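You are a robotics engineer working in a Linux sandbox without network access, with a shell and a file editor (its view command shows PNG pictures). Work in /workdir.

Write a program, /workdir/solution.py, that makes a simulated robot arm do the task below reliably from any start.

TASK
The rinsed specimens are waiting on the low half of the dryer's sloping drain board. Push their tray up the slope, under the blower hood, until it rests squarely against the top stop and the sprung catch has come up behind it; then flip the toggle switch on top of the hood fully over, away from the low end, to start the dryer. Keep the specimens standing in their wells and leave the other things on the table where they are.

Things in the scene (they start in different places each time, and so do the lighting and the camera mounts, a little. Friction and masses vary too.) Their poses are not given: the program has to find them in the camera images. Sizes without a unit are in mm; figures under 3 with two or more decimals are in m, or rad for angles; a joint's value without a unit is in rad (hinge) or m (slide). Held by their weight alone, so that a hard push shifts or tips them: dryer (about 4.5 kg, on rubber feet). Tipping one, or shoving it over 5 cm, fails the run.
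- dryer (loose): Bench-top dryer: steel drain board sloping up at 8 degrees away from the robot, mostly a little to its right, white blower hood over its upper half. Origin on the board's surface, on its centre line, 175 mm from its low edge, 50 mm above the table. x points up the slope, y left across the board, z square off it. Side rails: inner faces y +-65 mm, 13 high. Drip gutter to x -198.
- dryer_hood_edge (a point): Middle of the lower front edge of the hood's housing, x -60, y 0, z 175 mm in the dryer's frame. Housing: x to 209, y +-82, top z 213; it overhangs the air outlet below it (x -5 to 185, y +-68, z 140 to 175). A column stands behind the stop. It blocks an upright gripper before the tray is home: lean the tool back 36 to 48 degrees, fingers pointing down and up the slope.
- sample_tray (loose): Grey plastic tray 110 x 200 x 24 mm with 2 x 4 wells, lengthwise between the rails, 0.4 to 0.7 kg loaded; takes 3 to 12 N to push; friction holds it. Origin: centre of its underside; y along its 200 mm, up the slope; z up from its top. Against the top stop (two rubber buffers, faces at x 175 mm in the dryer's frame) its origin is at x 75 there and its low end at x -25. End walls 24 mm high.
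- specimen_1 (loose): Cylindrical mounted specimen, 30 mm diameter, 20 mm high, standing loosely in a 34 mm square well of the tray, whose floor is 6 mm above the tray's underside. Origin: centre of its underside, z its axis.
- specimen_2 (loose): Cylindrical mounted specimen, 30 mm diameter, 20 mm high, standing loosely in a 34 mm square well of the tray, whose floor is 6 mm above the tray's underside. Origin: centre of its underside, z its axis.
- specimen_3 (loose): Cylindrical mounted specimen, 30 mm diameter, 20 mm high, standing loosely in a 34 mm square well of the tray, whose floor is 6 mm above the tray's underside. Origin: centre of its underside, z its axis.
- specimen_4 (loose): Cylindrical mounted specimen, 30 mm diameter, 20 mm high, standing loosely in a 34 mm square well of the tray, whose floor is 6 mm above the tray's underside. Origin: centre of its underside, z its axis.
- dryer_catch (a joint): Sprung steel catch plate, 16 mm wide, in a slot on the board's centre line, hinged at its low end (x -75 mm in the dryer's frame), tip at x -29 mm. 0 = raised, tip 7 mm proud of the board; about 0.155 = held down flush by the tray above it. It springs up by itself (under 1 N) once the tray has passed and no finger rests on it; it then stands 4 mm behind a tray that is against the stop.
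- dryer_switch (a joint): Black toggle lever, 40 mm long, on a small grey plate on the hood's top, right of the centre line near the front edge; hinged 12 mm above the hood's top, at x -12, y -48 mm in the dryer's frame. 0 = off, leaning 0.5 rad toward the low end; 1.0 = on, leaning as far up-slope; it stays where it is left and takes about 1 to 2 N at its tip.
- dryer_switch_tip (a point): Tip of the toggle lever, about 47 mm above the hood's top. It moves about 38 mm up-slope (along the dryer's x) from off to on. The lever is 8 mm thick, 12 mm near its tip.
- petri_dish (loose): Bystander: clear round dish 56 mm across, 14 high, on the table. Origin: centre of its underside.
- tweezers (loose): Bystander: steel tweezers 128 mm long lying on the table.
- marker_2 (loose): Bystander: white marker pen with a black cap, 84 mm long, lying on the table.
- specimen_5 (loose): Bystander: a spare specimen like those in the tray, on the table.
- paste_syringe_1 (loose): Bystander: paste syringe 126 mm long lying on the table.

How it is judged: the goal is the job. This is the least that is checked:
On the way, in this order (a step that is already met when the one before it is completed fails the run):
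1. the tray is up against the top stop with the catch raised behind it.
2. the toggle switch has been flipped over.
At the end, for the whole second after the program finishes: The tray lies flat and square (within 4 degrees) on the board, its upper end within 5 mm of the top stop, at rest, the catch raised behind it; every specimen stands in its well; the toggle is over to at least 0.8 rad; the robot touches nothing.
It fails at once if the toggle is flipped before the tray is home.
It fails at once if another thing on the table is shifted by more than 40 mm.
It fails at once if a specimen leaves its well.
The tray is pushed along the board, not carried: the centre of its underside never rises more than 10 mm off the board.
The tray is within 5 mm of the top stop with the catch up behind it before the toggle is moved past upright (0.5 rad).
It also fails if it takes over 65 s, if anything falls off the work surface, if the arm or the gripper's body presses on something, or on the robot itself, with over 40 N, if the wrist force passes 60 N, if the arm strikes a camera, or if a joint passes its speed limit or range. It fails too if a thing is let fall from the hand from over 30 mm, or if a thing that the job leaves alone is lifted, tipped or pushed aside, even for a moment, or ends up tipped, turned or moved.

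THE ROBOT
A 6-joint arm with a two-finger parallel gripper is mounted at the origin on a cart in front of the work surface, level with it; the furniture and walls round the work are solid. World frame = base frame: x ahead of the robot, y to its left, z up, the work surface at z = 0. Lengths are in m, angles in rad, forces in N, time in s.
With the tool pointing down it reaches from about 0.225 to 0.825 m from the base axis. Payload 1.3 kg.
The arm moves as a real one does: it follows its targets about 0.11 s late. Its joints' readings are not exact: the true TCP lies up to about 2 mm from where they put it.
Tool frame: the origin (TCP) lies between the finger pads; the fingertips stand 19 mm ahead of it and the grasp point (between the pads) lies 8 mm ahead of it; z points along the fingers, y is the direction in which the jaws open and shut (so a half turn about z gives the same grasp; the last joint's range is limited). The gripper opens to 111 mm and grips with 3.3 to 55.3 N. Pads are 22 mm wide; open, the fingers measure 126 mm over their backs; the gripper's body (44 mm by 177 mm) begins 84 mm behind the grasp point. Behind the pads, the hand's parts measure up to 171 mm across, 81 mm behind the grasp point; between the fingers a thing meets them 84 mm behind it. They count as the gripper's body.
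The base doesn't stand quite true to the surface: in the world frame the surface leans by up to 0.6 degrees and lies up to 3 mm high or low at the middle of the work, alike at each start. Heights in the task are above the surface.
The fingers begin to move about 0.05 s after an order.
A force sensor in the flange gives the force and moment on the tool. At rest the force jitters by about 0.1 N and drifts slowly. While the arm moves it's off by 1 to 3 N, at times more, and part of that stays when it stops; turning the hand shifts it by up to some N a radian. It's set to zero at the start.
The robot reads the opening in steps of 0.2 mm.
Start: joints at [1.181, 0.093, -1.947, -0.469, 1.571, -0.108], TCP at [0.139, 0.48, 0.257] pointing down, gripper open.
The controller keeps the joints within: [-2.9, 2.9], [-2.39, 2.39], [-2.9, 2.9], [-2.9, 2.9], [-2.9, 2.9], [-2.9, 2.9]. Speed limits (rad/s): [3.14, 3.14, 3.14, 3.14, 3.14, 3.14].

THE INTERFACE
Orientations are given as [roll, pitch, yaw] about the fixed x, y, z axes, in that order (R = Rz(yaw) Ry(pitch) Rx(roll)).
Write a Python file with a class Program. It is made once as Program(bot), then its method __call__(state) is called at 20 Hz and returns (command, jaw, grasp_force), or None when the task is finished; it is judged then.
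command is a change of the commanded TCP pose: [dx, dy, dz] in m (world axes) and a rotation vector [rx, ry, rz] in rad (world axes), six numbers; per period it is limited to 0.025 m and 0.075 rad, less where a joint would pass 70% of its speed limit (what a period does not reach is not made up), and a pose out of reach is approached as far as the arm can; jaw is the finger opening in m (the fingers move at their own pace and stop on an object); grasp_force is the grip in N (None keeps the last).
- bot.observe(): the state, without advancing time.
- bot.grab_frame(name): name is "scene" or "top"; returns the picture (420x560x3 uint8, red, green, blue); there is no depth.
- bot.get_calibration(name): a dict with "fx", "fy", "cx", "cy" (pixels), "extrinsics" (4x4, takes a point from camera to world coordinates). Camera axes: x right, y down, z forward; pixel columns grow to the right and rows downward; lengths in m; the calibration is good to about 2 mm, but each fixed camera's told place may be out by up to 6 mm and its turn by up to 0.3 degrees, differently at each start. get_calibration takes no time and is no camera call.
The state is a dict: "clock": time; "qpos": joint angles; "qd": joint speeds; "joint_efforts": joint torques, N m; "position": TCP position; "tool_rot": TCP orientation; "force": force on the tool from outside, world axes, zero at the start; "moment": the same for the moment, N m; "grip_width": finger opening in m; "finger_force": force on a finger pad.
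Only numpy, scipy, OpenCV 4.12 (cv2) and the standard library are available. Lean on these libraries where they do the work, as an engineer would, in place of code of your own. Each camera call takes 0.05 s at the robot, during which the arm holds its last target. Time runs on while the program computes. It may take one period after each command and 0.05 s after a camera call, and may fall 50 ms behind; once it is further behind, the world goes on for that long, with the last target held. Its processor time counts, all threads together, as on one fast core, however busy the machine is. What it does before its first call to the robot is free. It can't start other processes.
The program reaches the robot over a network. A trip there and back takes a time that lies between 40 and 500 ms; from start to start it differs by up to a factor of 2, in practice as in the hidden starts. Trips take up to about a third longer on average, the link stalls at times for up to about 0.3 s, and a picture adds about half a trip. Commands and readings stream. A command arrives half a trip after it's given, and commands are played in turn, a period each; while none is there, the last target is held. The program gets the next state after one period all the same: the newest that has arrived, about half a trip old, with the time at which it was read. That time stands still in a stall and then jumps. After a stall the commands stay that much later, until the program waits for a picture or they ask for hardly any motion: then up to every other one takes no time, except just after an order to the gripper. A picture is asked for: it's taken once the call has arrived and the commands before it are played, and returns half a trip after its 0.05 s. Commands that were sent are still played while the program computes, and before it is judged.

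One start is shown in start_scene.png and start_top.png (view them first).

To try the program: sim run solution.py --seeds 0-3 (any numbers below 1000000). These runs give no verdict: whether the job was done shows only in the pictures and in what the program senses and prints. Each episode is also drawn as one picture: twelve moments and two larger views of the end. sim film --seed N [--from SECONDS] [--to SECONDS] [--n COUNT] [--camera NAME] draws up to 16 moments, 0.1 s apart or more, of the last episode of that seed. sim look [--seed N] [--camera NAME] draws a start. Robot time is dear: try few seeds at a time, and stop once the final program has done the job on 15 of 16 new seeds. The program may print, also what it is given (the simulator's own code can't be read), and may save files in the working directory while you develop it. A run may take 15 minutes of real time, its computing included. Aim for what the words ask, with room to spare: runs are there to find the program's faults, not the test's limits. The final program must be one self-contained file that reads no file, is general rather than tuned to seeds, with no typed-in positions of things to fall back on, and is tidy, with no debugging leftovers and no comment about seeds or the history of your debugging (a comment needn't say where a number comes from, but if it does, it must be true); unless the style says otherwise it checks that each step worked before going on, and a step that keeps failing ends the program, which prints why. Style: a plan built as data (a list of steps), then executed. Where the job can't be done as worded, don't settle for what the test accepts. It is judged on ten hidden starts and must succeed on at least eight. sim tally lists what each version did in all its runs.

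View /workdir/start_scene.png

View /workdir/start_top.png

```bash
cd /workdir; ls -la; sim --help; python3 --version; nproc
```

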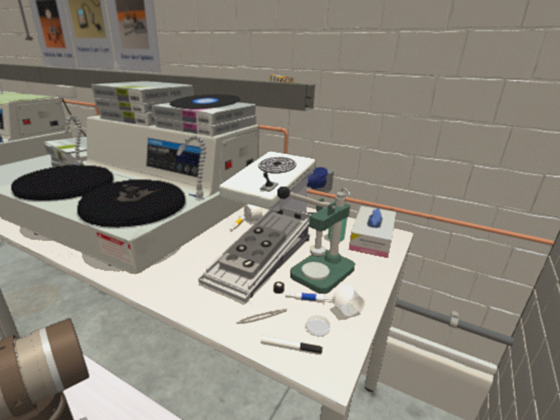

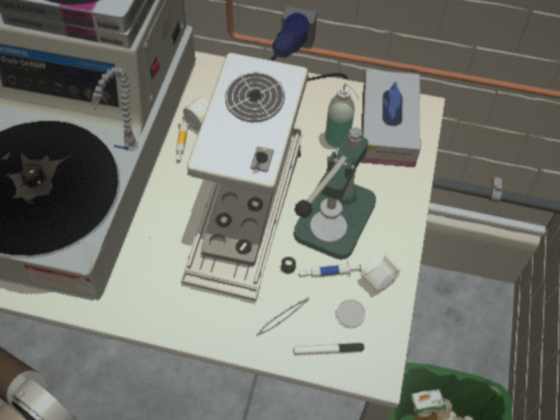

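```text
total 708
drwxr-xr-x  3 agent agent   4096 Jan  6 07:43 .
drwxr-xr-x 23 root  root    4096 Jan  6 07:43 ..
drwxr-xr-x  2 agent agent   4096 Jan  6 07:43 pics
-rw-r--r--  1 agent agent 362107 Jan  1  1970 start_scene.png
-rw-r--r--  1 agent agent 344424 Jan  1  1970 start_top.png
usage: sim [-h] {run,look,film,tally} ...

positional arguments:
  {run,look,film,tally}

options:
  -h, --help            show this help message and exit
Python 3.13.15
4
```

```bash
cd /workdir; for c in run look film tally; do sim $c --help; done; ls pics; python3 -c "import cv2,scipy,numpy;print(cv2.__version__,scipy.__version__,numpy.__version__)"; python3 -c "import matplotlib"
mkdir -p data
cat > grab.py <<'E'
import numpy as np, pickle, time, os
class Program:
    def __init__(s,bot):
        s.bot=bot
    def __call__(s,st):
        b=s.bot
        d={'st':st}
        for n in('scene','top'):
            d[n]=[b.grab_frame(n) for i in range(2)]; d[n+'_cal']=b.get_calibration(n)
        print(st,d['scene_cal'],d['top_cal'],b.observe()['clock'])
        pickle.dump(d,open('/workdir/data/g_%d.pkl'%(time.time_ns()//1000000),'wb'))
        return None
E
sim run grab.py --seeds 0-1; ls data
```

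```text
usage: sim run [-h] [--seeds SEEDS] [--film] program

positional arguments:
  program

options:
  -h, --help     show this help message and exit
  --seeds SEEDS
  --film
usage: sim look [-h] [--seed SEED] [--camera CAMERA]

options:
  -h, --help       show this help message and exit
  --seed SEED
  --camera CAMERA
usage: sim film [-h] [--seed SEED] [--from START] [--to STOP] [--n N]
                [--camera CAMERA]

options:
  -h, --help       show this help message and exit
  --seed SEED
  --from START
  --to STOP
  --n N
  --camera CAMERA
usage: sim tally [-h] [program]

positional arguments:
  program

options:
  -h, --help  show this help message and exit
4.12.0 1.16.1 2.3.5
seed 0: ran (2.05 s)
  peaks (forces smoothed over 0.04 s; joint_speed as a share of its limit): {'wrist_N': 0.56, 'joint_speed': 0.01}
  printed:
    {'clock': 0.0, 'qpos': array([ 1.18385922,  0.10437216, -1.94825273, -0.45894151,  1.57606198,
           -0.10764839]), 'qd': array([ 0.00247119, -0.01374225,  0.02532821, -0.03455183,  0.00464604,
           -0.00064534]), 'joint_efforts': array([-5.73407059e-02, -1.06665530e+01,  1.15209720e+01, -1.86477380e+00,
           -1.71544086e-03,  3.05977833e-03]), 'position': array([0.13611894, 0.47921672, 0.24967774]), 'tool_rot': array([-3.13389812,  0.02218881,  1.29153272]), 'force': array([0., 0., 0.]), 'moment': array([-7.59758902e-05, -1.06900505e-03,  6.46652271e-04]), 'finger_force': 0.0, 'grip_width': 0.1111} {'fx': 333.19673044184987, 'fy': 333.19673044184987, 'cx': 271.29304964180267, 'cy': 216.6365969481319, 'extrinsics': array([[ 0.47362608, -0.3989632 ,  0.7851794 , -0.10855932],
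           [-0.88025537, -0.185293  ,  0.43682605, -0.42967297],
           [-0.02878927, -0.89805059, -0.4389491 ,  0.5540758 ],
           [ 0.        ,  0.        ,  0.        ,  1.        ]])} {'fx': 713.8304922572235, 'fy': 713.8304922572235, 'cx': 273.6675372689642, 'cy': 204.0178952421947, 'extrinsics': array([[ 0.22225257, -0.81284668,  0.53840883, -0.13646937],
           [-0.97496925, -0.1888138 ,  0.1174066 , -0.1905702 ],
           [ 0.00622545, -0.55102597, -0.83446487,  1.28790841],
           [ 0.        ,  0.        ,  0.        ,  1.        ]])} 0.7083
seed 1: ran (2.19 s)
  peaks (forces smoothed over 0.04 s; joint_speed as a share of its limit): {'wrist_N': 0.56, 'joint_speed': 0.01}
  printed:
    {'clock': 0.0, 'qpos': array([ 1.18388116,  0.10439226, -1.94828333, -0.45896335,  1.57606818,
           -0.10759036]), 'qd': array([ 0.00106636, -0.01275194,  0.02562783, -0.03379088,  0.00855525,
            0.00112724]), 'joint_efforts': array([-5.56837382e-02, -1.06765727e+01,  1.15247538e+01, -1.86363906e+00,
            6.72809786e-03,  7.11889606e-03]), 'position': array([0.13610509, 0.47921488, 0.2496573 ]), 'tool_rot': array([-3.13389015,  0.02221729,  1.29149668]), 'force': array([0., 0., 0.]), 'moment': array([0.01239038, 0.00825977, 0.00466883]), 'finger_force': 0.0, 'grip_width': 0.1111} {'fx': 333.19673044184987, 'fy': 333.19673044184987, 'cx': 271.29304964180267, 'cy': 216.6365969481319, 'extrinsics': array([[ 0.48348967, -0.38358183,  0.78683081, -0.09237072],
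           [-0.87534357, -0.20840119,  0.43628269, -0.41127601],
           [-0.00337364, -0.89968546, -0.43652571,  0.55654814],
           [ 0.        ,  0.        ,  0.        ,  1.        ]])} {'fx': 713.8304922572235, 'fy': 713.8304922572235, 'cx': 273.6675372689642, 'cy': 204.0178952421947, 'extrinsics': array([[ 0.19882716, -0.83073623,  0.51994719, -0.13672347],
           [-0.97997491, -0.16267373,  0.11483217, -0.20128181],
           [-0.0108135 , -0.53236695, -0.84644462,  1.28347674],
           [ 0.        ,  0.        ,  0.        ,  1.        ]])} 0.8333
2 run
g_1799221574658.pkl
g_1799221574733.pkl
Traceback (most recent call last):
  File "<string>", line 1, in <module>
    import matplotlib
ModuleNotFoundError: No module named 'matplotlib'
```

```bash
cd /workdir; sim run grab.py --seeds 2-11 | grep ^seed; ls data pics
cat > v.py <<'E'
import pickle,glob,cv2,numpy as np
D=[pickle.load(open(f,'rb')) for f in sorted(glob.glob('data/g_*.pkl'))]
for n in('top','scene'):
    ims=[d[n][0][:,:,::-1] for d in D]
    cv2.imwrite(f'all_{n}.png',np.vstack([np.hstack(ims[i:i+3]) for i in range(0,12,3)]))
d=D[0]
cv2.imwrite('z.png',np.hstack([cv2.resize(d['top'][0][30:330,140:380,::-1],None,fx=4,fy=4,interpolation=cv2.INTER_CUBIC),cv2.resize(d['scene'][0][125:325,180:340,::-1],None,fx=6,fy=6,interpolation=cv2.INTER_CUBIC)]))
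print(np.std(d['top'][0].astype(float)-d['top'][1]))
E
python3 v.py
```

View /workdir/all_top.png

View /workdir/all_scene.png

View /workdir/z.png

```text
seed 2: ran (2.38 s)
seed 3: ran (2.44 s)
seed 4: ran (2.13 s)
seed 5: ran (2.25 s)
seed 6: ran (2.27 s)
seed 7: ran (2.12 s)
seed 8: ran (2.18 s)
seed 9: ran (2.36 s)
seed 10: ran (2.5 s)
seed 11: ran (2.33 s)
data:
g_1799221574658.pkl
g_1799221574733.pkl
g_1799221592267.pkl
g_1799221592612.pkl
g_1799221593447.pkl
g_1799221593471.pkl
g_1799221601674.pkl
g_1799221602506.pkl
g_1799221602664.pkl
g_1799221602737.pkl
g_1799221608733.pkl
g_1799221609007.pkl

pics:
2.185596186240032
```

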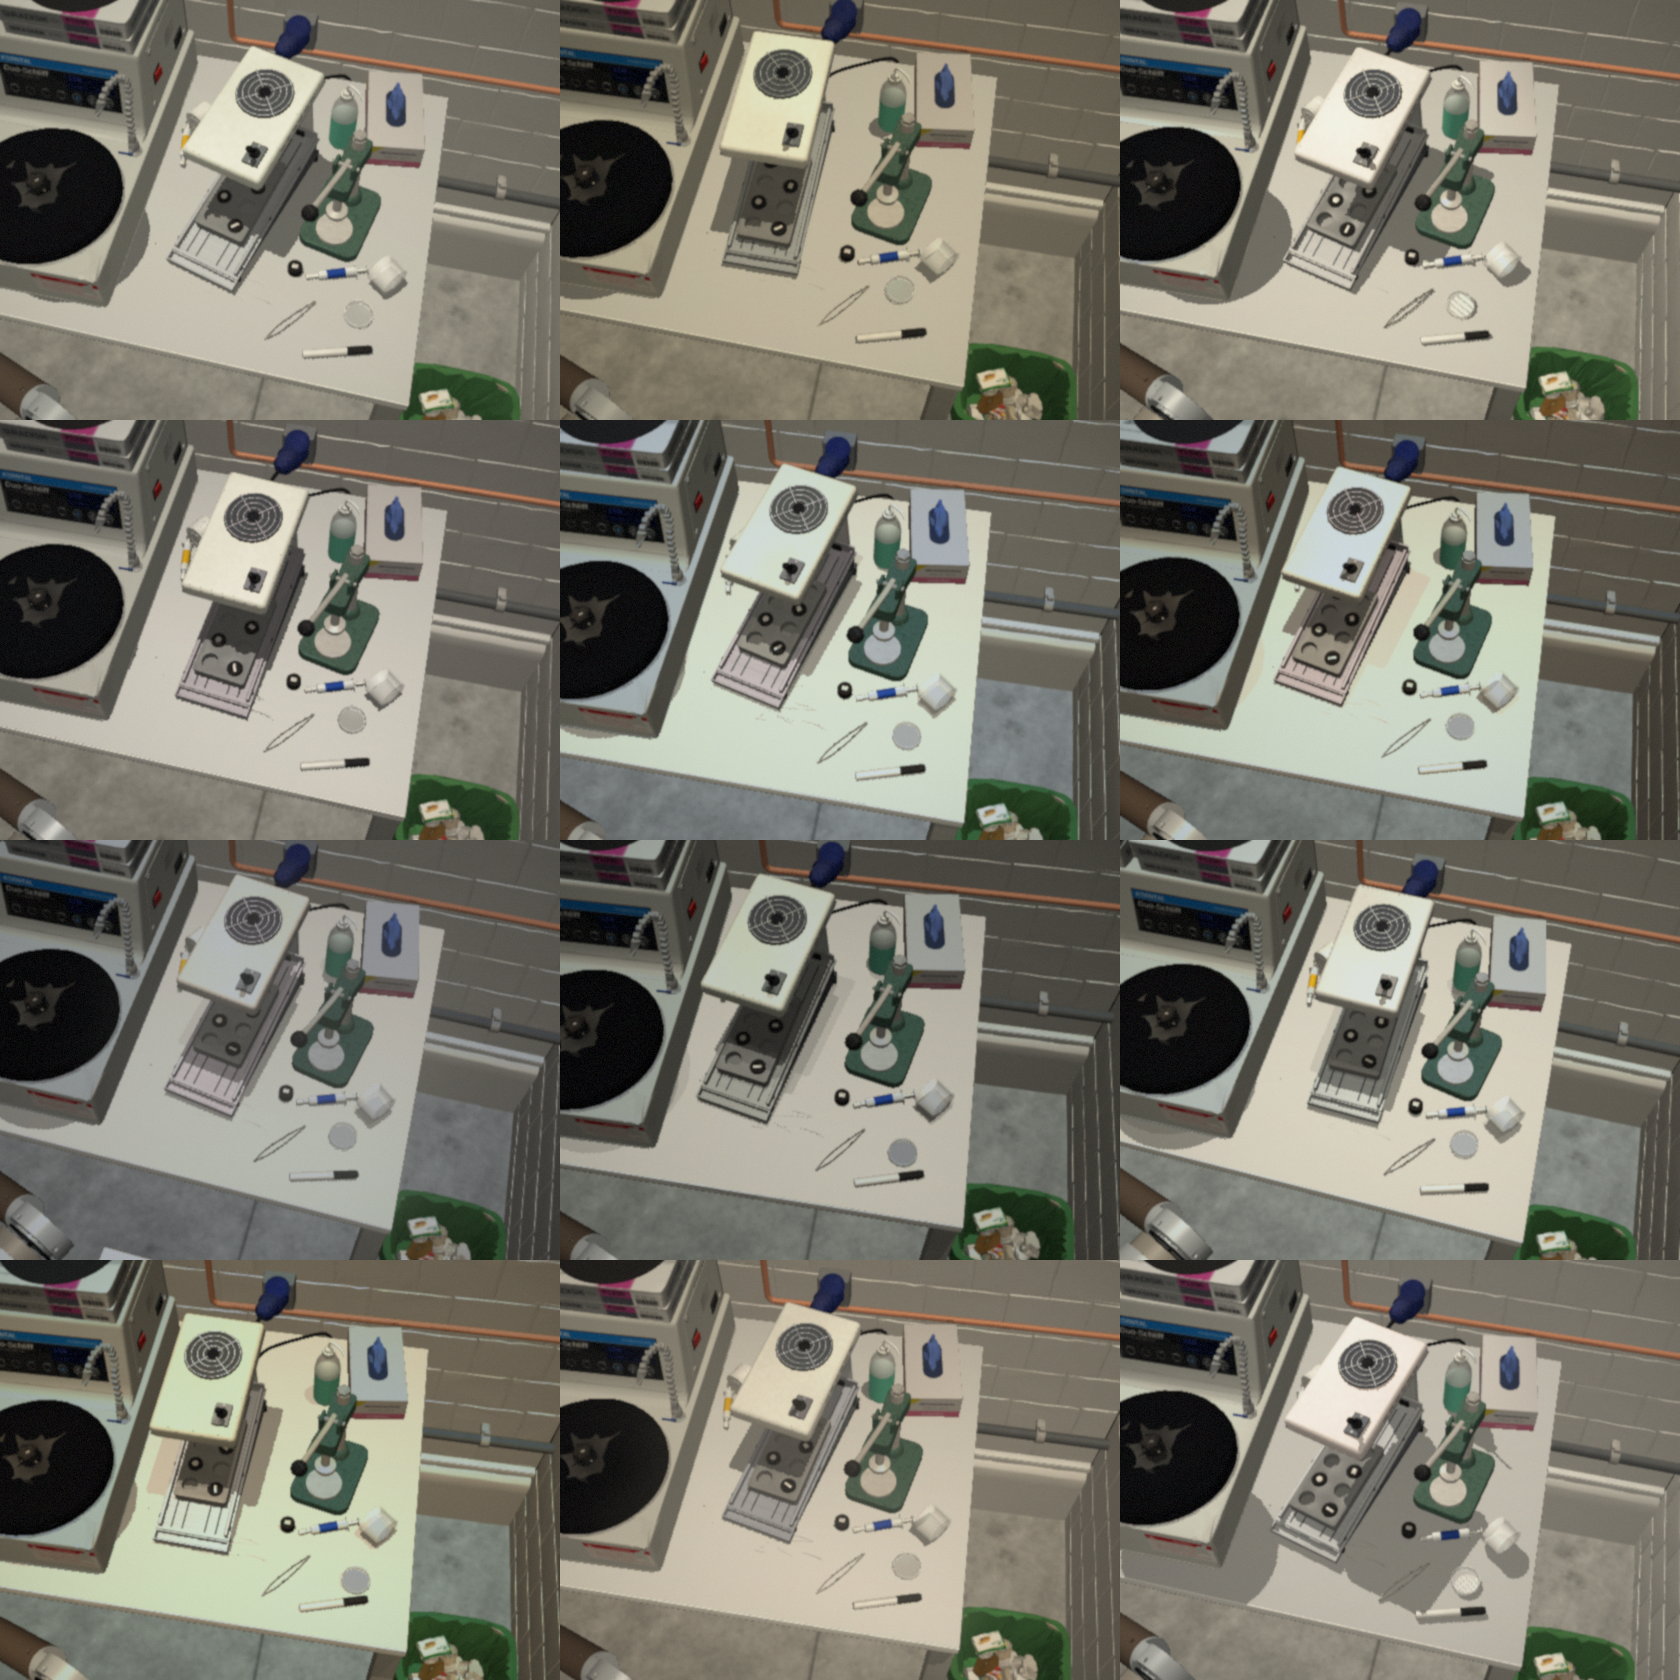

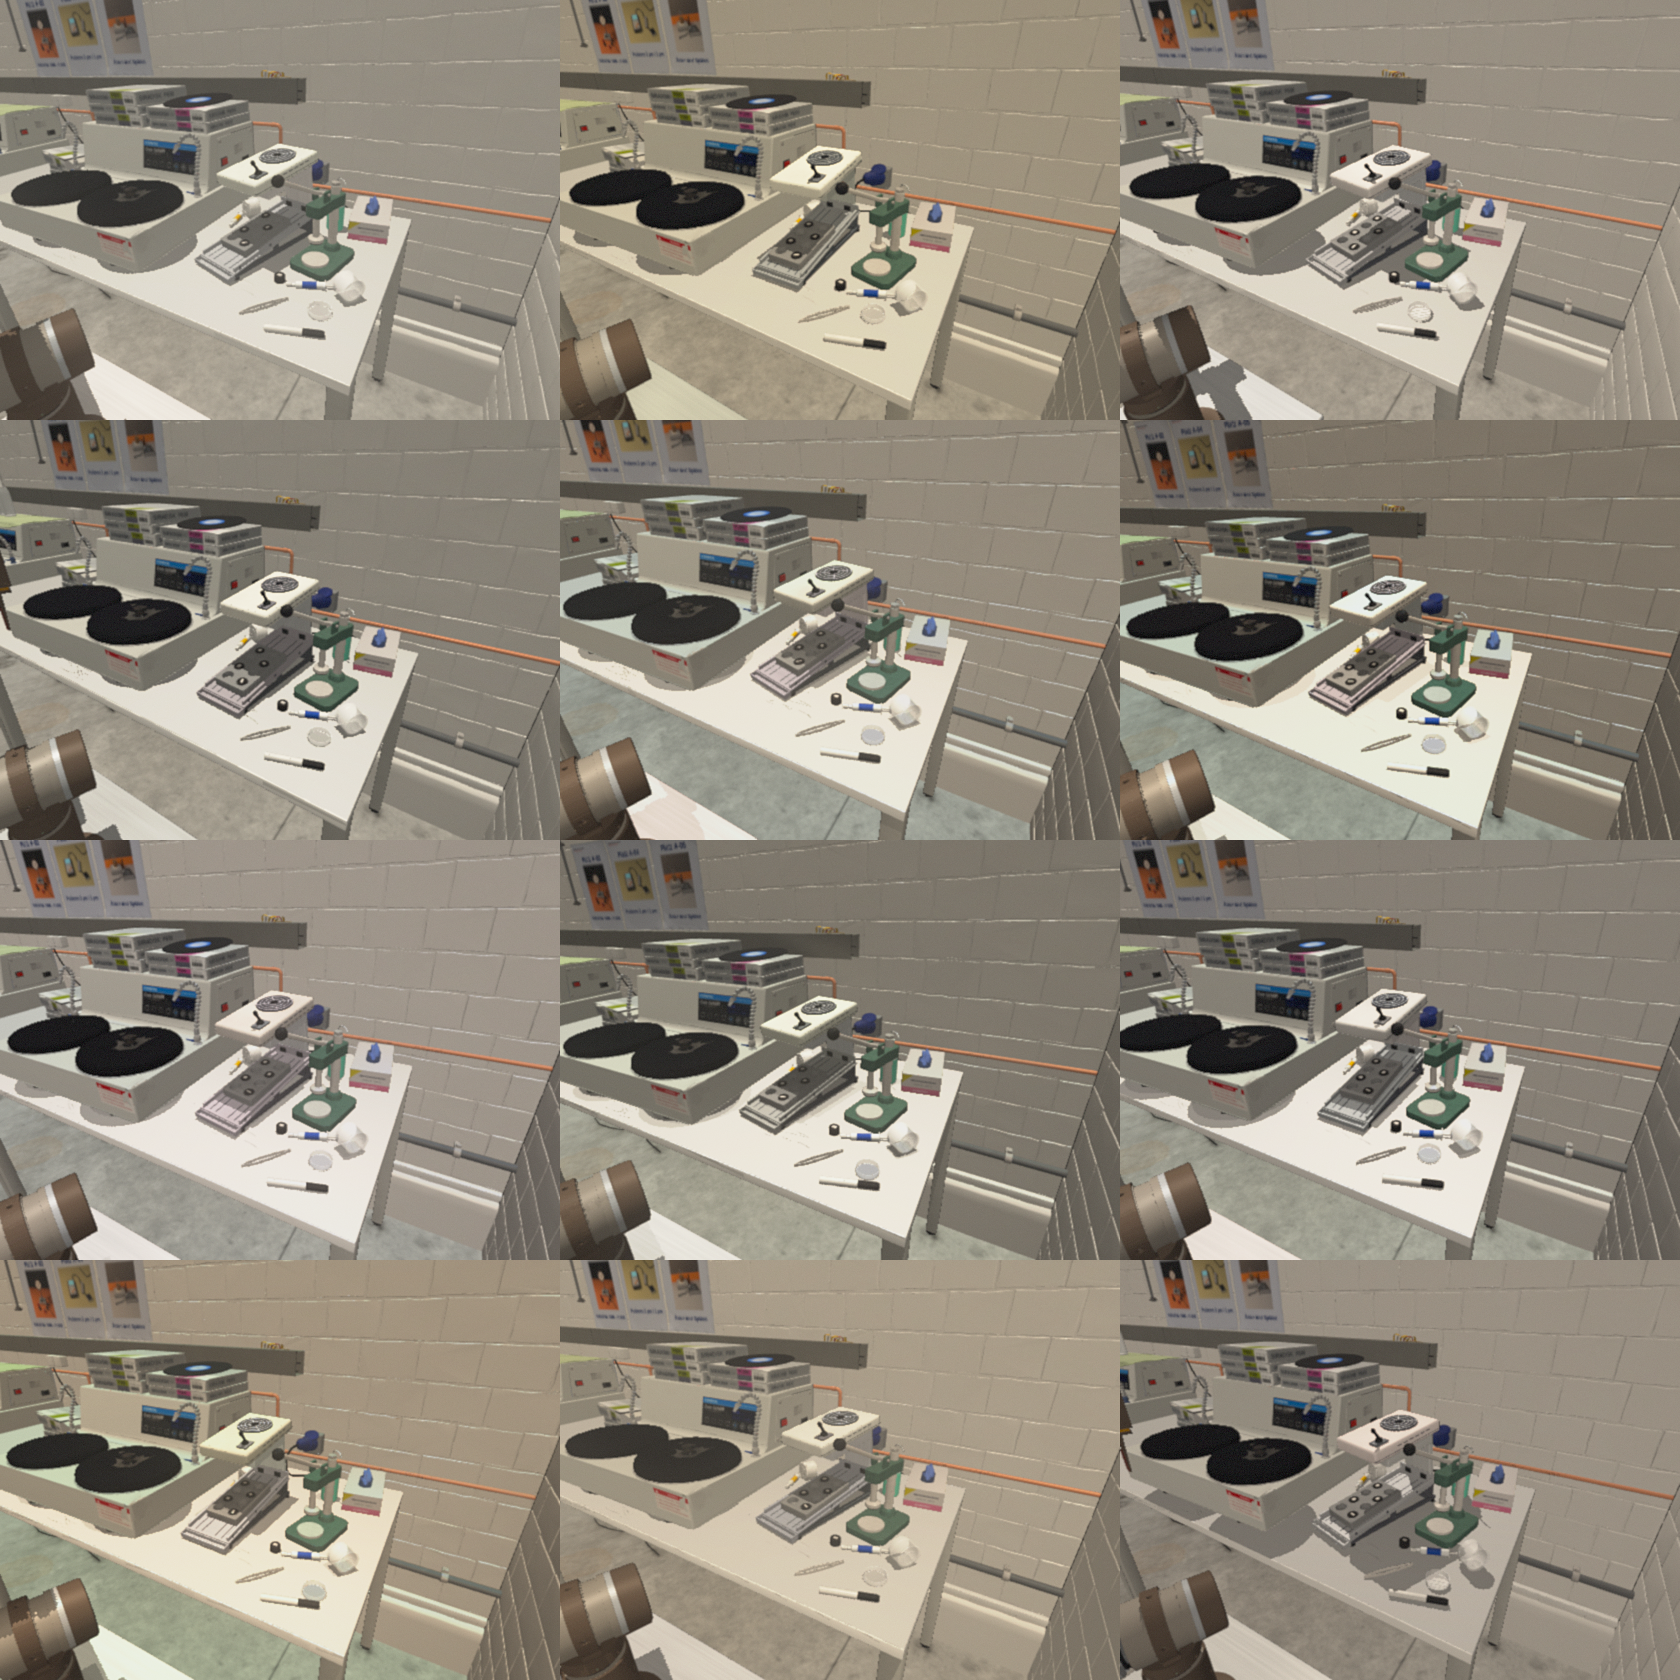

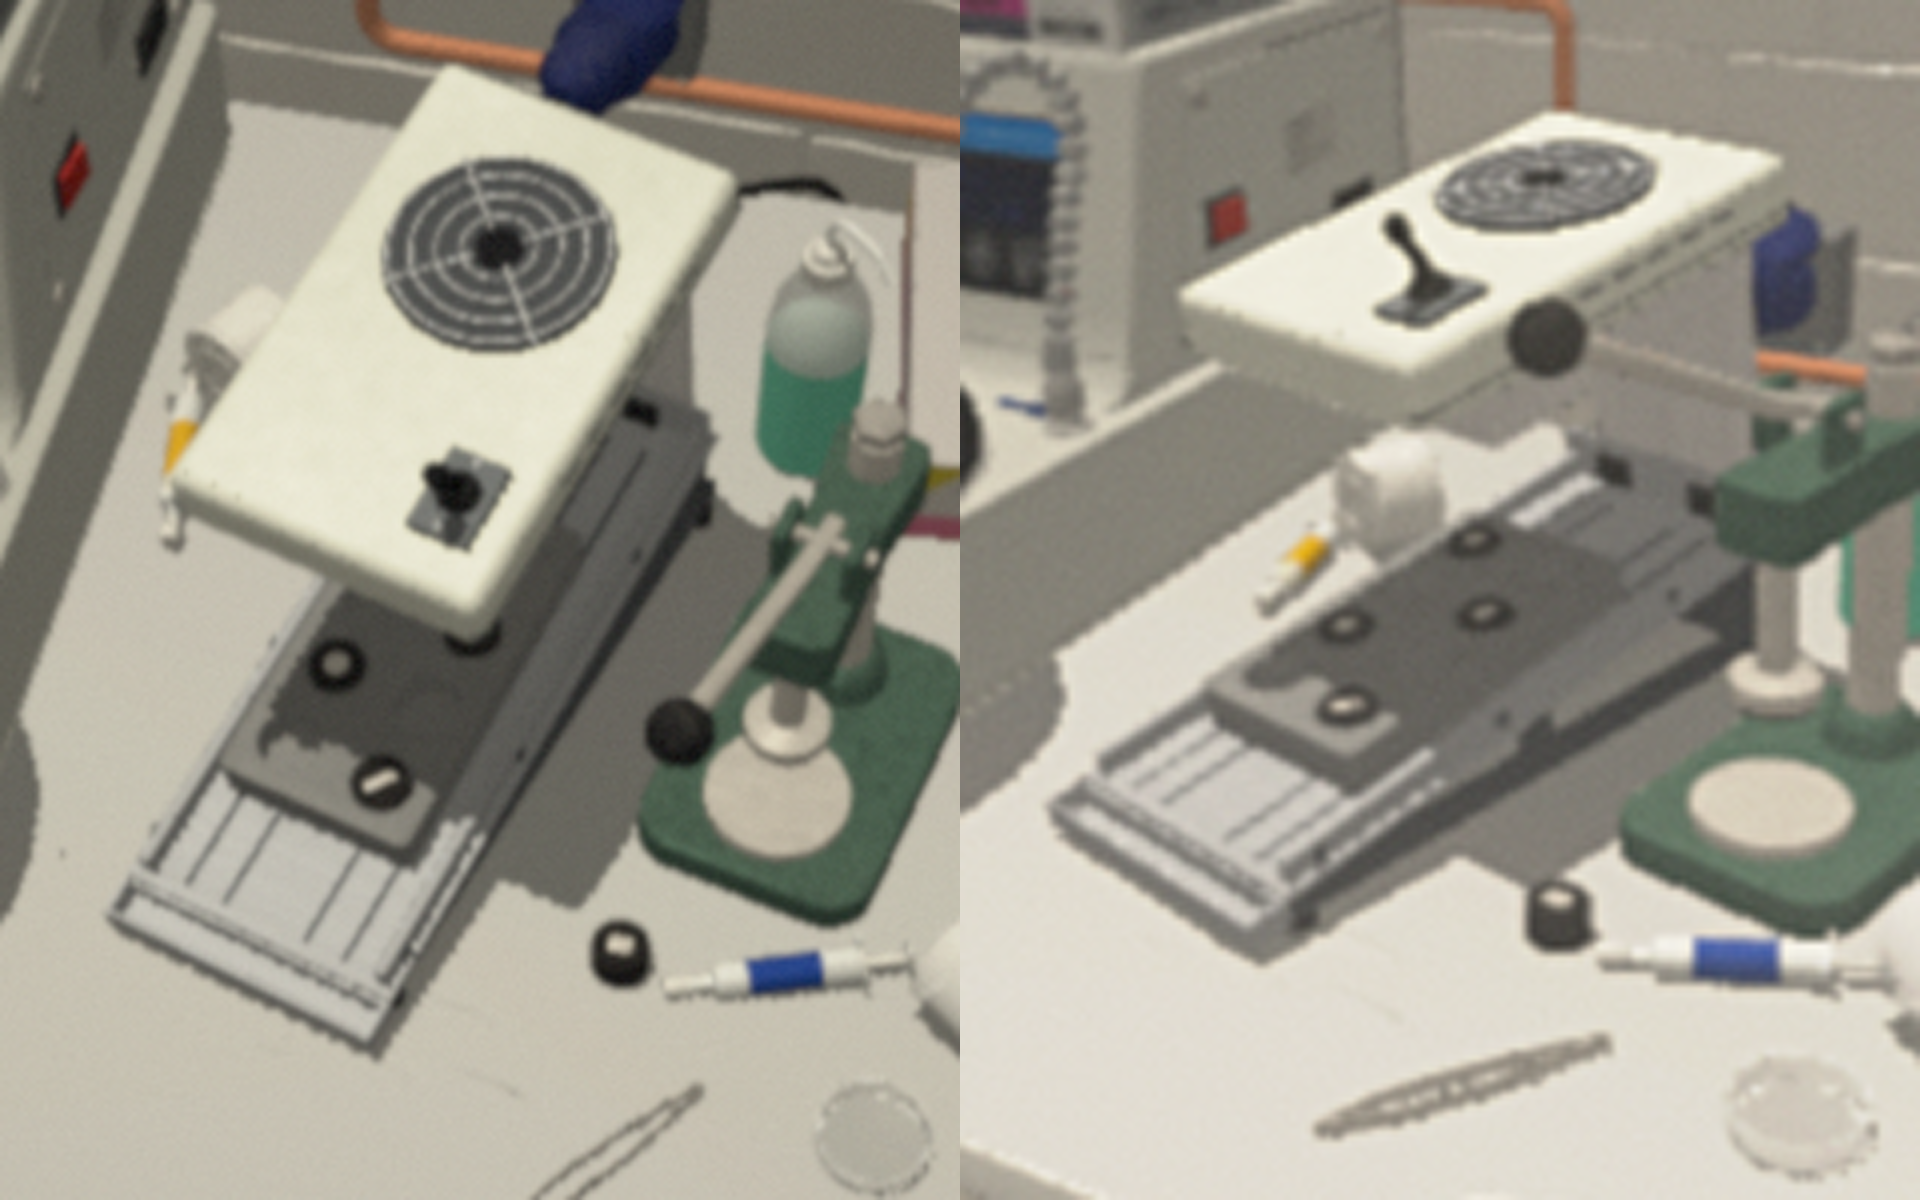

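```bash
cd /workdir; cat > t.py <<'E'
import pickle,glob,cv2,numpy as np
from scipy.spatial.transform import Rotation as Rot
from scipy.optimize import least_squares
D=[pickle.load(open(f,'rb')) for f in sorted(glob.glob('data/g_*.pkl'))]
def proj(c,P):
    E=c['extrinsics'];q=(P-E[:3,3])@E[:3,:3]
    return np.stack([c['fx']*q[...,0]/q[...,2]+c['cx'],c['fy']*q[...,1]/q[...,2]+c['cy']],-1)
def W(p,P): return np.asarray(P)@Rot.from_euler('ZY',[p[2],-np.radians(8)]).as_matrix().T+[p[0],p[1],.05]
def rect(d,n,p,z,xr=(-.23,.24),yr=(-.11,.11),s=.0005):
    X,Y=np.meshgrid(np.arange(xr[1],xr[0],-s),np.arange(yr[1],yr[0],-s),indexing='ij')
    uv=proj(d[n+'_cal'],W(p,np.stack([X,Y,0*X+z],-1))).astype('f4')
    return cv2.remap(np.mean(d[n],0).astype('u1')[:,:,::-1],uv,None,cv2.INTER_CUBIC)
if __name__=='__main__':
    d=D[0]
    C=np.array([[-.06,.082,.213],[-.06,-.082,.213],[.209,-.082,.213],[.209,.082,.213]])
    t=(np.array([[172,478],[478,615],[742,178],[447,60]])+.5)/4-.5+[140,30]
    s=(np.array([[1175,295],[1415,375],[1787,158],[1555,110]])-[960,0]+.5)/6-.5+[180,125]
    ims=[]
    for n,u in(('top',t),('scene',s)):
        r=least_squares(lambda p:(proj(d[n+'_cal'],W(p,C))-u).ravel(),[.6,0,0]);print(r.x,r.fun.round(1))
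        ims+=[rect(d,n,r.x,.213),rect(d,n,r.x,0)]
    cv2.imwrite('z.png',np.hstack(ims))
E
python3 t.py
```

View /workdir/z.png

```text
[ 0.67349262  0.04422371 -0.26710334] [-1.8  0.5  0.4  1.3  1.4 -1.4  0.  -1.1]
[ 0.67139216  0.04399021 -0.26544742] [-0.3  0.1 -0.2 -0.1  1.1 -0.5 -0.6 -0.4]
```

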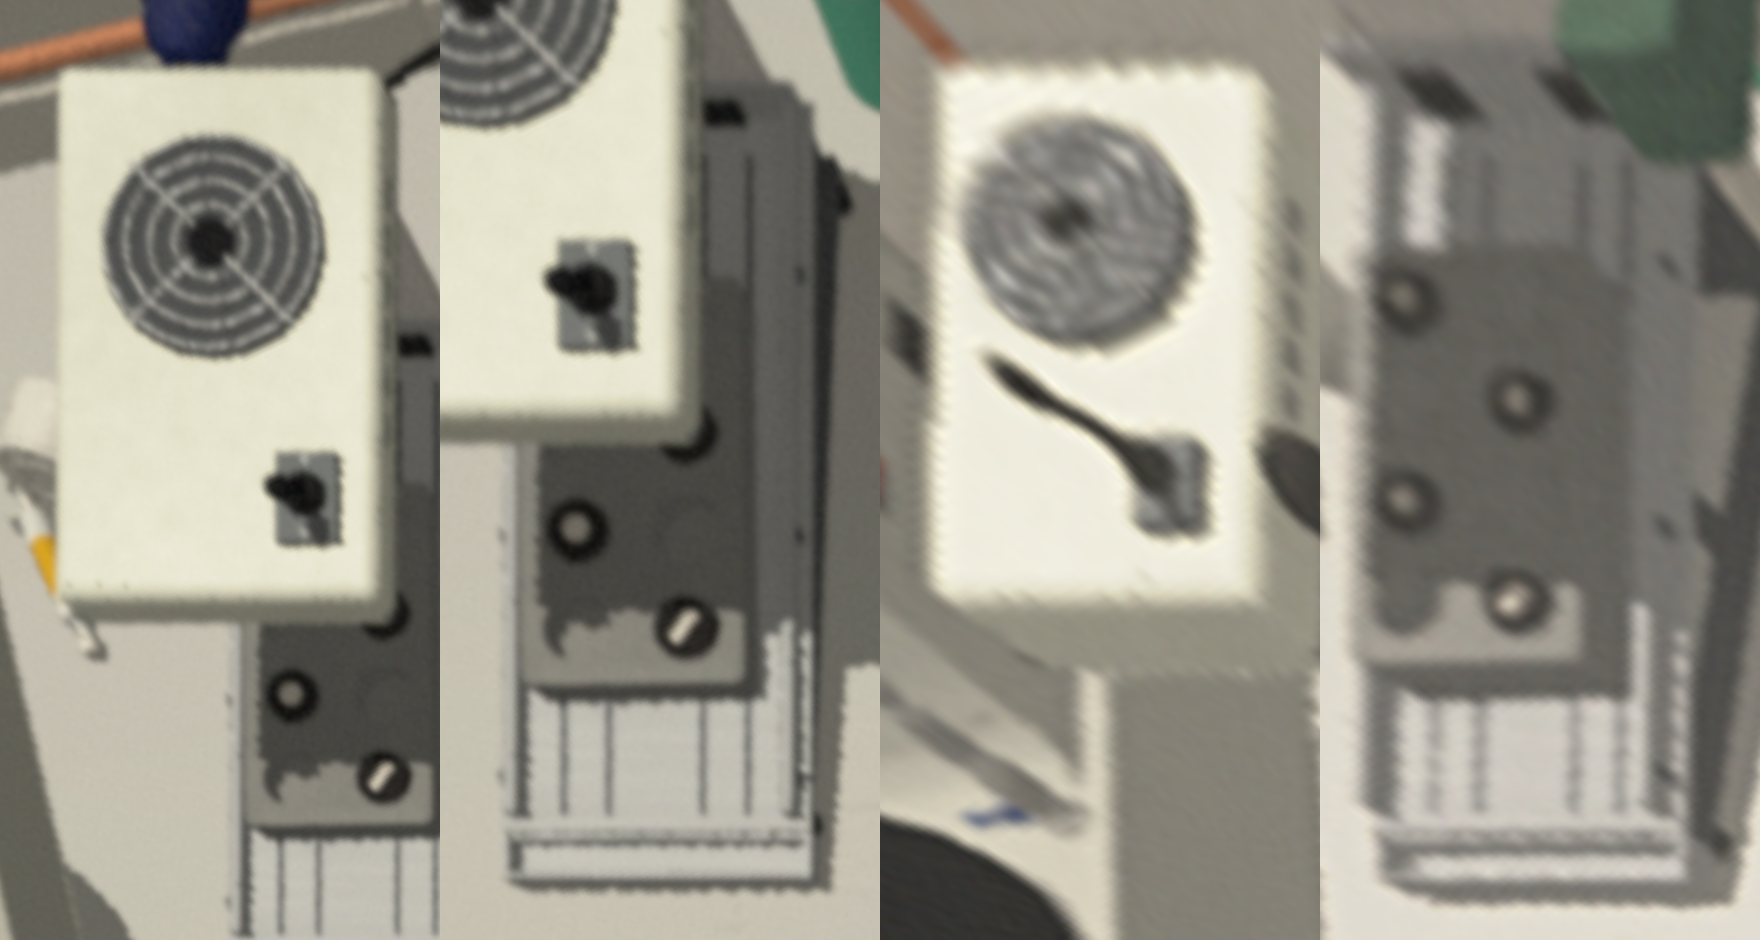

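```bash
cd /workdir; cat > vis.py <<'E'
import cv2, numpy as np
from scipy.ndimage import map_coordinates, gaussian_filter1d
from scipy.optimize import least_squares
from scipy.spatial.transform import Rotation
SLOPE=np.radians(8); ORIGIN_HEIGHT=.05; HOOD_TOP=.213
GR=np.array([.120,0,.2135]); GRR=.055
PL=np.array([-.012,-.048,.215]); PLH=np.array([.023,.016])
class Frame:
    def __init__(s,R,t): s.R,s.t=R,np.asarray(t,float)
    def to_world(s,p): return np.asarray(p)@s.R.T+s.t
    def to_local(s,p): return (np.asarray(p)-s.t)@s.R
def dryer_frame(x,y,yaw,dz=0,lx=0,ly=0):
    R=Rotation.from_rotvec([lx,ly,0])*Rotation.from_euler('ZY',[yaw,-SLOPE])
    return Frame(R.as_matrix(),[x,y,ORIGIN_HEIGHT+dz])
class View:
    def __init__(s,grey,cal,err=np.zeros(6)):
        s.grey,s.cal=grey,cal
        E=cal['extrinsics']
        s.frame=Frame(Rotation.from_rotvec(err[3:]).as_matrix()@E[:3,:3],E[:3,3]+err[:3])
    def project(s,p):
        q=s.frame.to_local(p);c=s.cal
        return q[...,:2]/q[...,2:]*[c['fx'],c['fy']]+[c['cx'],c['cy']]
    def at(s,uv): return map_coordinates(s.grey,[uv[...,1],uv[...,0]],order=1,mode='nearest')
    def sample(s,p): return s.at(s.project(p))
def grid(xs,ys,z):
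    return np.stack(np.broadcast_arrays(xs[:,None],ys[None],z),-1)
def coarse(v):
    step=.004
    xs=np.arange(.25,1.1,step);ys=np.arange(-.45,.45,step)
    zc=dryer_frame(0,0,0).to_world([.075,0,HOOD_TOP])[2]
    best=(-1,)
    G=grid(xs,ys,zc); img=v.sample(G).astype('f4')
    o=np.arange(-36,37)*step
    for yaw in np.radians(np.arange(-45,46,3)):
        f=dryer_frame(0,0,yaw); c=f.to_world([.075,0,HOOD_TOP])
        L=f.to_local(c+grid(o,o,0))[...,:2]
        mask=(abs(L-[.075,0])<[.128,.076]).all(-1)
        dark=(np.linalg.norm(L-GR[:2],axis=-1)<GRR)|(abs(L-PL[:2])<PLH).all(-1)
        m=cv2.matchTemplate(img,(~dark).astype('f4'),cv2.TM_CCOEFF_NORMED,mask=mask.astype('f4'))
        m=np.nan_to_num(m,nan=0,posinf=0,neginf=0)
        i,j=np.unravel_index(m.argmax(),m.shape)
        if m[i,j]>best[0]: best=(m[i,j],xs[i+36]-c[0],ys[j+36]-c[1],yaw)
    return best
def model():
    P=[];N=[];K=[]
    def line(a,b,n,cnt,k):
        for p in np.linspace(a,b,cnt): P.append(p);N.append(n);K.append(k)
    for a in np.linspace(0,2*np.pi,48,endpoint=False):
        n=np.array([np.cos(a),np.sin(a),0]);P.append(GR+GRR*n);N.append(n);K.append('gr%d'%(int(a/np.pi*2+.5)%4))
    for s in(-1,1):
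        line(PL+[s*PLH[0],-.011,0],PL+[s*PLH[0],.011,0],[s,0,0],6,'plx%d'%s)
        line(PL+[-.018,s*PLH[1],0],PL+[.018,s*PLH[1],0],[0,s,0],8,'ply%d'%s)
    line([.207,-.065,.211],[.207,.065,.211],[-1,0,0],14,'far')
    line([-.058,-.065,.211],[-.058,.065,.211],[1,0,0],14,'front')
    line([-.045,-.080,.211],[.19,-.080,.211],[0,1,0],22,'right')
    line([-.045,.080,.211],[.19,.080,.211],[0,-1,0],22,'left')
    return np.array(P),np.array(N,float),np.array(K)
P,N,K=model()
SIG=np.array([.002,.005,.005]+([.0035]*3+[.002]*3)*2)
def edges(v,f,reach):
    uv=v.project(f.to_world(P))
    t=v.project(f.to_world(P+.001*np.cross([0,0,1],N)))-uv
    n=t[:,::-1]*[1,-1];n/=np.linalg.norm(n,axis=1,keepdims=True)
    n*=np.sign(((v.project(f.to_world(P+.001*N))-uv)*n).sum(1))[:,None]
    s=np.arange(-reach,reach+.01,.1)
    g=gaussian_filter1d(v.at(uv[:,None]+s[:,None]*n[:,None]),5,axis=1,order=1,mode='nearest')*10
    k=g.argmax(1)
    return uv+s[k,None]*n,n,g.max(1)>8
def fit(views,p0):
    p=np.r_[p0,np.zeros(15)]
    def un(p): return dryer_frame(*p[:6]),[View(v.grey,v.cal,e) for v,e in zip(views,p[6:].reshape(2,6))]
    for reach in(7,4,2.5,2):
        f,vs=un(p);E=[edges(v,f,reach) for v in vs]
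        def res(p):
            f,vs=un(p);w=f.to_world(P)
            return np.concatenate([((v.project(w)-uv)*n).sum(1)*ok for v,(uv,n,ok) in zip(vs,E)]+[p[3:]/SIG*.7])
        r=least_squares(res,p,loss='soft_l1',f_scale=.7,x_scale=.003,ftol=1e-4);p=r.x
    return p,un(p),r.fun[:2*len(P)].reshape(2,-1),[e[2] for e in E]
E
cat > t2.py <<'E'
from vis import *
from t import D
import time
np.set_printoptions(precision=1,suppress=True,linewidth=200)
RR=[];ims=[];im2=[]
for d in D:
    vs=[View(np.mean(d[n],(0,3)).astype('f4'),d[n+'_cal']) for n in('top','scene')]
    t=time.time();c=coarse(vs[0]);t1=time.time()
    p,(f,vs),r,ok=fit(vs,c[1:])
    print('%.2f'%c[0],np.array(c[1:])*1e3,p*1e3,[(o&(abs(x)<1)).mean().round(2) for o,x in zip(ok,r)],'%.2f %.2f'%(t1-t,time.time()-t1))
    RR.append(np.where(ok,r,np.nan))
    g=f.to_world(grid(np.arange(.2,-.22,-.001),np.arange(.08,-.08,-.001),0))
    ims.append(vs[0].sample(g));im2.append(vs[1].sample(g))
RR=np.array(RR)
for k in sorted(set(K)): print(k,['%.2f %.2f %.2f'%(np.nanmedian(x),np.nanstd(x),np.isfinite(x).mean()) for x in(RR[:,0,K==k],RR[:,1,K==k])])
cv2.imwrite('z.png',np.vstack([np.hstack(ims),np.hstack(im2)]))
E
python3 t2.py
```

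View /workdir/z.png

```text
0.87 [ 670.3   47.3 -209.4] [ 666.7   45.  -266.7    0.7    3.6    6.5   -5.6   -2.4    0.4   -0.3   -0.3    0.4    5.6    2.4   -3.2   -1.1    1.    -0.6] [np.float64(0.8), np.float64(0.92)] 0.20 0.04
0.89 [661.4  87.7  52.4] [633.   69.6  11.7   0.4   1.8  38.3  -4.4  -5.2 -27.5  -7.   -4.4   0.3   4.4   5.2   3.    1.2  18.5  -0.5] [np.float64(0.68), np.float64(0.84)] 0.19 0.04
0.88 [ 654.3   51.3 -209.4] [ 645.5   51.9 -241.     1.1    2.9    3.9   -6.4   -0.1   -3.1   -0.7    0.4    1.     6.4    0.1   -0.6   -0.1    0.7   -1.4] [np.float64(0.78), np.float64(0.92)] 0.19 0.04
0.90 [637.4  44.3 -52.4] [634.5  43.2 -93.3   0.2  -3.6   5.4  -6.5  -1.    1.7   0.7  -0.5   0.7   6.5   1.   -2.5  -0.7   0.8  -1. ] [np.float64(0.81), np.float64(0.91)] 0.18 0.03
0.88 [ 670.3   59.3 -209.4] [ 675.9   63.5 -246.    -0.3    2.5    7.1   -3.1   -0.3    4.1    0.    -2.4    1.5    3.1    0.3   -2.1   -0.5    1.4   -1.9] [np.float64(0.71), np.float64(0.89)] 0.19 0.04
0.89 [ 669.9   81.  -157.1] [ 665.6   79.3 -184.3    1.     2.4   10.9   -3.3   -1.    -1.1   -1.    -0.8    1.6    3.3    1.    -1.8   -0.     1.8   -2. ] [np.float64(0.68), np.float64(0.84)] 0.20 0.03
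0.87 [ 661.6   54.7 -104.7] [ 660.    54.2 -153.1    0.9    1.5    3.9   -2.6   -0.8    0.2    0.    -0.1    0.7    2.6    0.8   -4.7   -0.9    0.8   -0.9] [np.float64(0.73), np.float64(0.88)] 0.20 0.04
0.88 [ 665.9   93.  -157.1] [ 661.5   89.3 -199.     0.7    3.     6.    -2.4   -2.    -3.9   -0.8    0.3    0.2    2.4    2.     0.6   -0.3    0.1   -0.4] [np.float64(0.74), np.float64(0.94)] 0.20 0.04
0.87 [685.4  50.    0. ] [680.4  50.5 -40.2   0.1   2.2   4.   -9.3  -1.4   3.4   0.4  -0.2   0.4   9.3   1.4  -4.7  -1.6   0.6  -0.7] [np.float64(0.82), np.float64(0.87)] 0.20 0.04
0.87 [649.4  90.    0. ] [644.4  89.3 -34.1   1.9   0.3   7.6  -3.1  -1.3  -2.3  -1.2  -0.5   0.9   3.1   1.3  -3.1   0.2   2.2  -1.2] [np.float64(0.8), np.float64(0.92)] 0.19 0.04
0.89 [ 682.3   43.3 -209.4] [ 681.3   44.2 -227.1    0.2    1.5    4.9   -4.7   -1.5    3.     0.3   -0.9    0.5    4.7    1.5   -5.5   -1.3    1.3   -0.8] [np.float64(0.8), np.float64(0.76)] 0.19 0.04
0.87 [ 630.3   59.3 -209.4] [ 642.6   67.6 -259.    -1.9   -2.1    5.6    1.     0.8    6.7    0.8   -1.7    0.3   -1.    -0.8    1.2    0.2   -0.7   -0.2] [np.float64(0.74), np.float64(0.91)] 0.20 0.04
far ['0.74 0.26 1.00', '0.10 0.18 1.00']
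front ['-0.16 0.25 1.00', '0.11 0.27 1.00']
gr0 ['0.79 0.32 1.00', '-0.50 0.66 1.00']
gr1 ['-0.06 0.68 1.00', '-0.70 0.30 1.00']
gr2 ['-1.39 0.30 1.00', '-0.52 0.29 0.97']
gr3 ['-0.01 0.54 1.00', '0.19 0.45 1.00']
left ['-0.03 0.75 0.81', '-0.20 0.18 1.00']
plx-1 ['0.70 0.39 1.00', '0.40 0.40 1.00']
plx1 ['-1.22 0.78 1.00', '-1.10 0.22 1.00']
ply-1 ['0.30 0.38 1.00', '-0.01 0.31 1.00']
ply1 ['-0.79 0.48 0.99', '-0.80 0.35 0.97']
right ['0.41 0.35 1.00', '0.70 0.40 1.00']
[ WARN:0@3.309] global loadsave.cpp:1063 imwrite_ Unsupported depth image for selected encoder is fallbacked to CV_8U.
```

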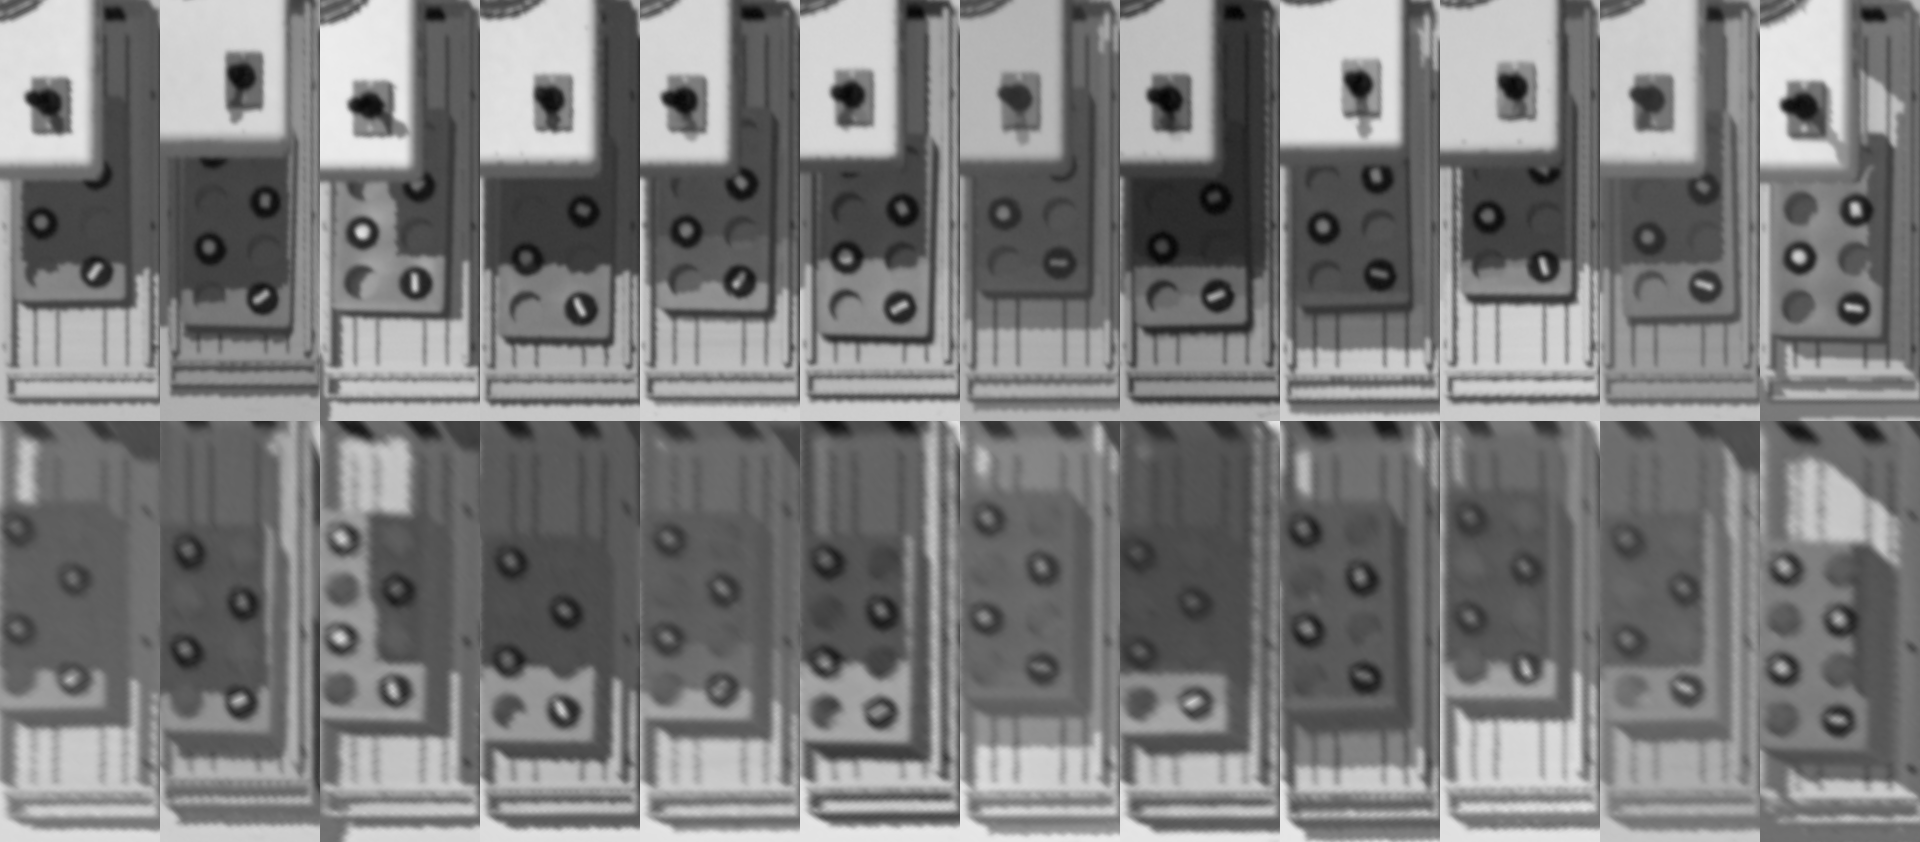

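```bash
cd /workdir; cat > t3.py <<'E'
import vis
from vis import *
from t import D
np.set_printoptions(precision=1,suppress=True,linewidth=200)
P0=vis.P.copy()
gr=np.array([k[:2]=='gr' for k in K]);pl=np.array([k[:2]=='pl' for k in K]);hd=~gr&~pl
def mk(m):
    P=P0.copy()
    P[gr]+=[m[0],0,m[1]]+m[2]*N[gr]
    P[pl]+=[m[3],0,m[4]]+N[pl]*[m[5],m[6],0]
    for i,k in enumerate(['far','front','left','right']): P[K==k]+=m[7+i]*N[K==k]
    return P
m=np.zeros(11)
V=[[View(np.mean(d[n],(0,3)).astype('f4'),d[n+'_cal']) for n in('top','scene')] for d in D]
ps=[np.array(coarse(v[0])[1:])+[0,0,-.04] for v in V]
for it in range(4):
    vis.P=mk(m);out=[fit(v,p[:3]) for v,p in zip(V,ps)];ps=[o[0] for o in out]
    E=[[edges(v,o[1][0],2) for v in o[1][1]] for o in out]
    def res(x):
        P=mk(x[:11]);r=[x[:11]/.004]
        for p,vs,e in zip(x[11:].reshape(-1,18),V,E):
            w=dryer_frame(*p[:6]).to_world(P)
            for v,er,(uv,n,ok) in zip(vs,p[6:].reshape(2,6),e): r.append(((View(v.grey,v.cal,er).project(w)-uv)*n).sum(1)*ok)
            r.append(p[3:]/SIG*.7)
        return np.concatenate(r)
    r=least_squares(res,np.r_[m,np.ravel(ps)],loss='soft_l1',f_scale=.5,x_scale=.003,ftol=1e-4);m=r.x[:11];print(m*1e3,r.cost)
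print(r.x[11:].reshape(-1,18)*1e3)
E
python3 t3.py
```

```text
[-4.3  2.5  0.5  0.6  2.8  0.7  0.7 -1.   0.4 -0.4 -0.7] 230.13454119577753
[-4.9  2.5  0.7  0.8  2.7  1.1  0.9 -0.9  0.2  0.  -1. ] 261.43957869824004
[-4.9  2.6  0.7  1.   2.8  1.1  0.9 -1.   0.4  0.1 -0.9] 230.33905813862486
[-4.8  2.6  0.7  1.   2.8  1.1  0.9 -1.2  0.3  0.  -0.9] 239.80261541615948
[[ 668.7   44.8 -271.4    0.2    3.1    1.3   -5.3   -2.6    1.2    0.3    0.1   -0.5    5.3    2.6   -2.1   -3.2    0.4    0.3]
 [ 630.4   62.5   12.     4.7    3.3    5.1   17.5    5.9  -41.3    0.2    0.9   -0.3  -17.5   -5.9   -2.3   -0.6   -1.     0.5]
 [ 648.8   52.8 -246.     0.4    3.3   -1.6   -6.3    0.2   -1.4    0.1    0.7    0.1    6.3   -0.2    0.1   -0.5    0.5   -0.3]
 [ 637.4   44.7  -96.1   -0.3   -2.3   -0.4   -5.5   -1.1    2.5    2.2    0.1   -0.1    5.5    1.1   -1.    -1.9    0.3   -0.1]
 [ 678.1   63.8 -251.2   -0.5    2.     1.8   -3.5   -0.6    7.1    0.8   -1.4    0.7    3.5    0.6   -1.1   -1.7    1.    -0.9]
 [ 669.2   80.2 -187.7    0.2    3.6    4.6   -3.5   -1.1    0.3    0.    -0.8    0.7    3.5    1.1   -1.2   -1.     1.1   -0.9]
 [ 662.1   54.5 -156.     0.5    1.7   -0.4   -1.9   -1.     0.5    0.7    0.2   -0.2    1.9    1.    -2.8   -3.7    0.6    0.1]
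 [ 663.8   89.9 -204.7    0.2    3.7   -0.1   -1.6   -2.    -2.5    0.1    1.5   -0.6    1.6    2.     1.4   -1.1   -0.6    0.5]
 [ 683.6   51.3  -40.5   -0.3    3.2   -0.8   -7.6   -1.4    4.3    0.8    0.3   -0.     7.6    1.4   -1.4   -6.3    0.2   -0.1]
 [ 647.    90.5  -33.2    1.1    1.7    4.8   -3.2   -0.8   -1.6   -0.6   -0.6    0.     3.2    0.8   -1.6   -0.2    3.    -0.2]
 [ 682.1   43.1 -230.8   -0.     1.7    0.8   -4.8   -2.6    3.4    0.6   -0.4   -0.1    4.8    2.6   -3.3   -6.2    0.9   -0.1]
 [ 645.3   68.6 -264.9   -3.1    1.4   -1.8    2.9    1.9    6.6    0.6   -0.7   -0.    -2.9   -1.9    2.2    0.1   -0.6    0.2]]
```

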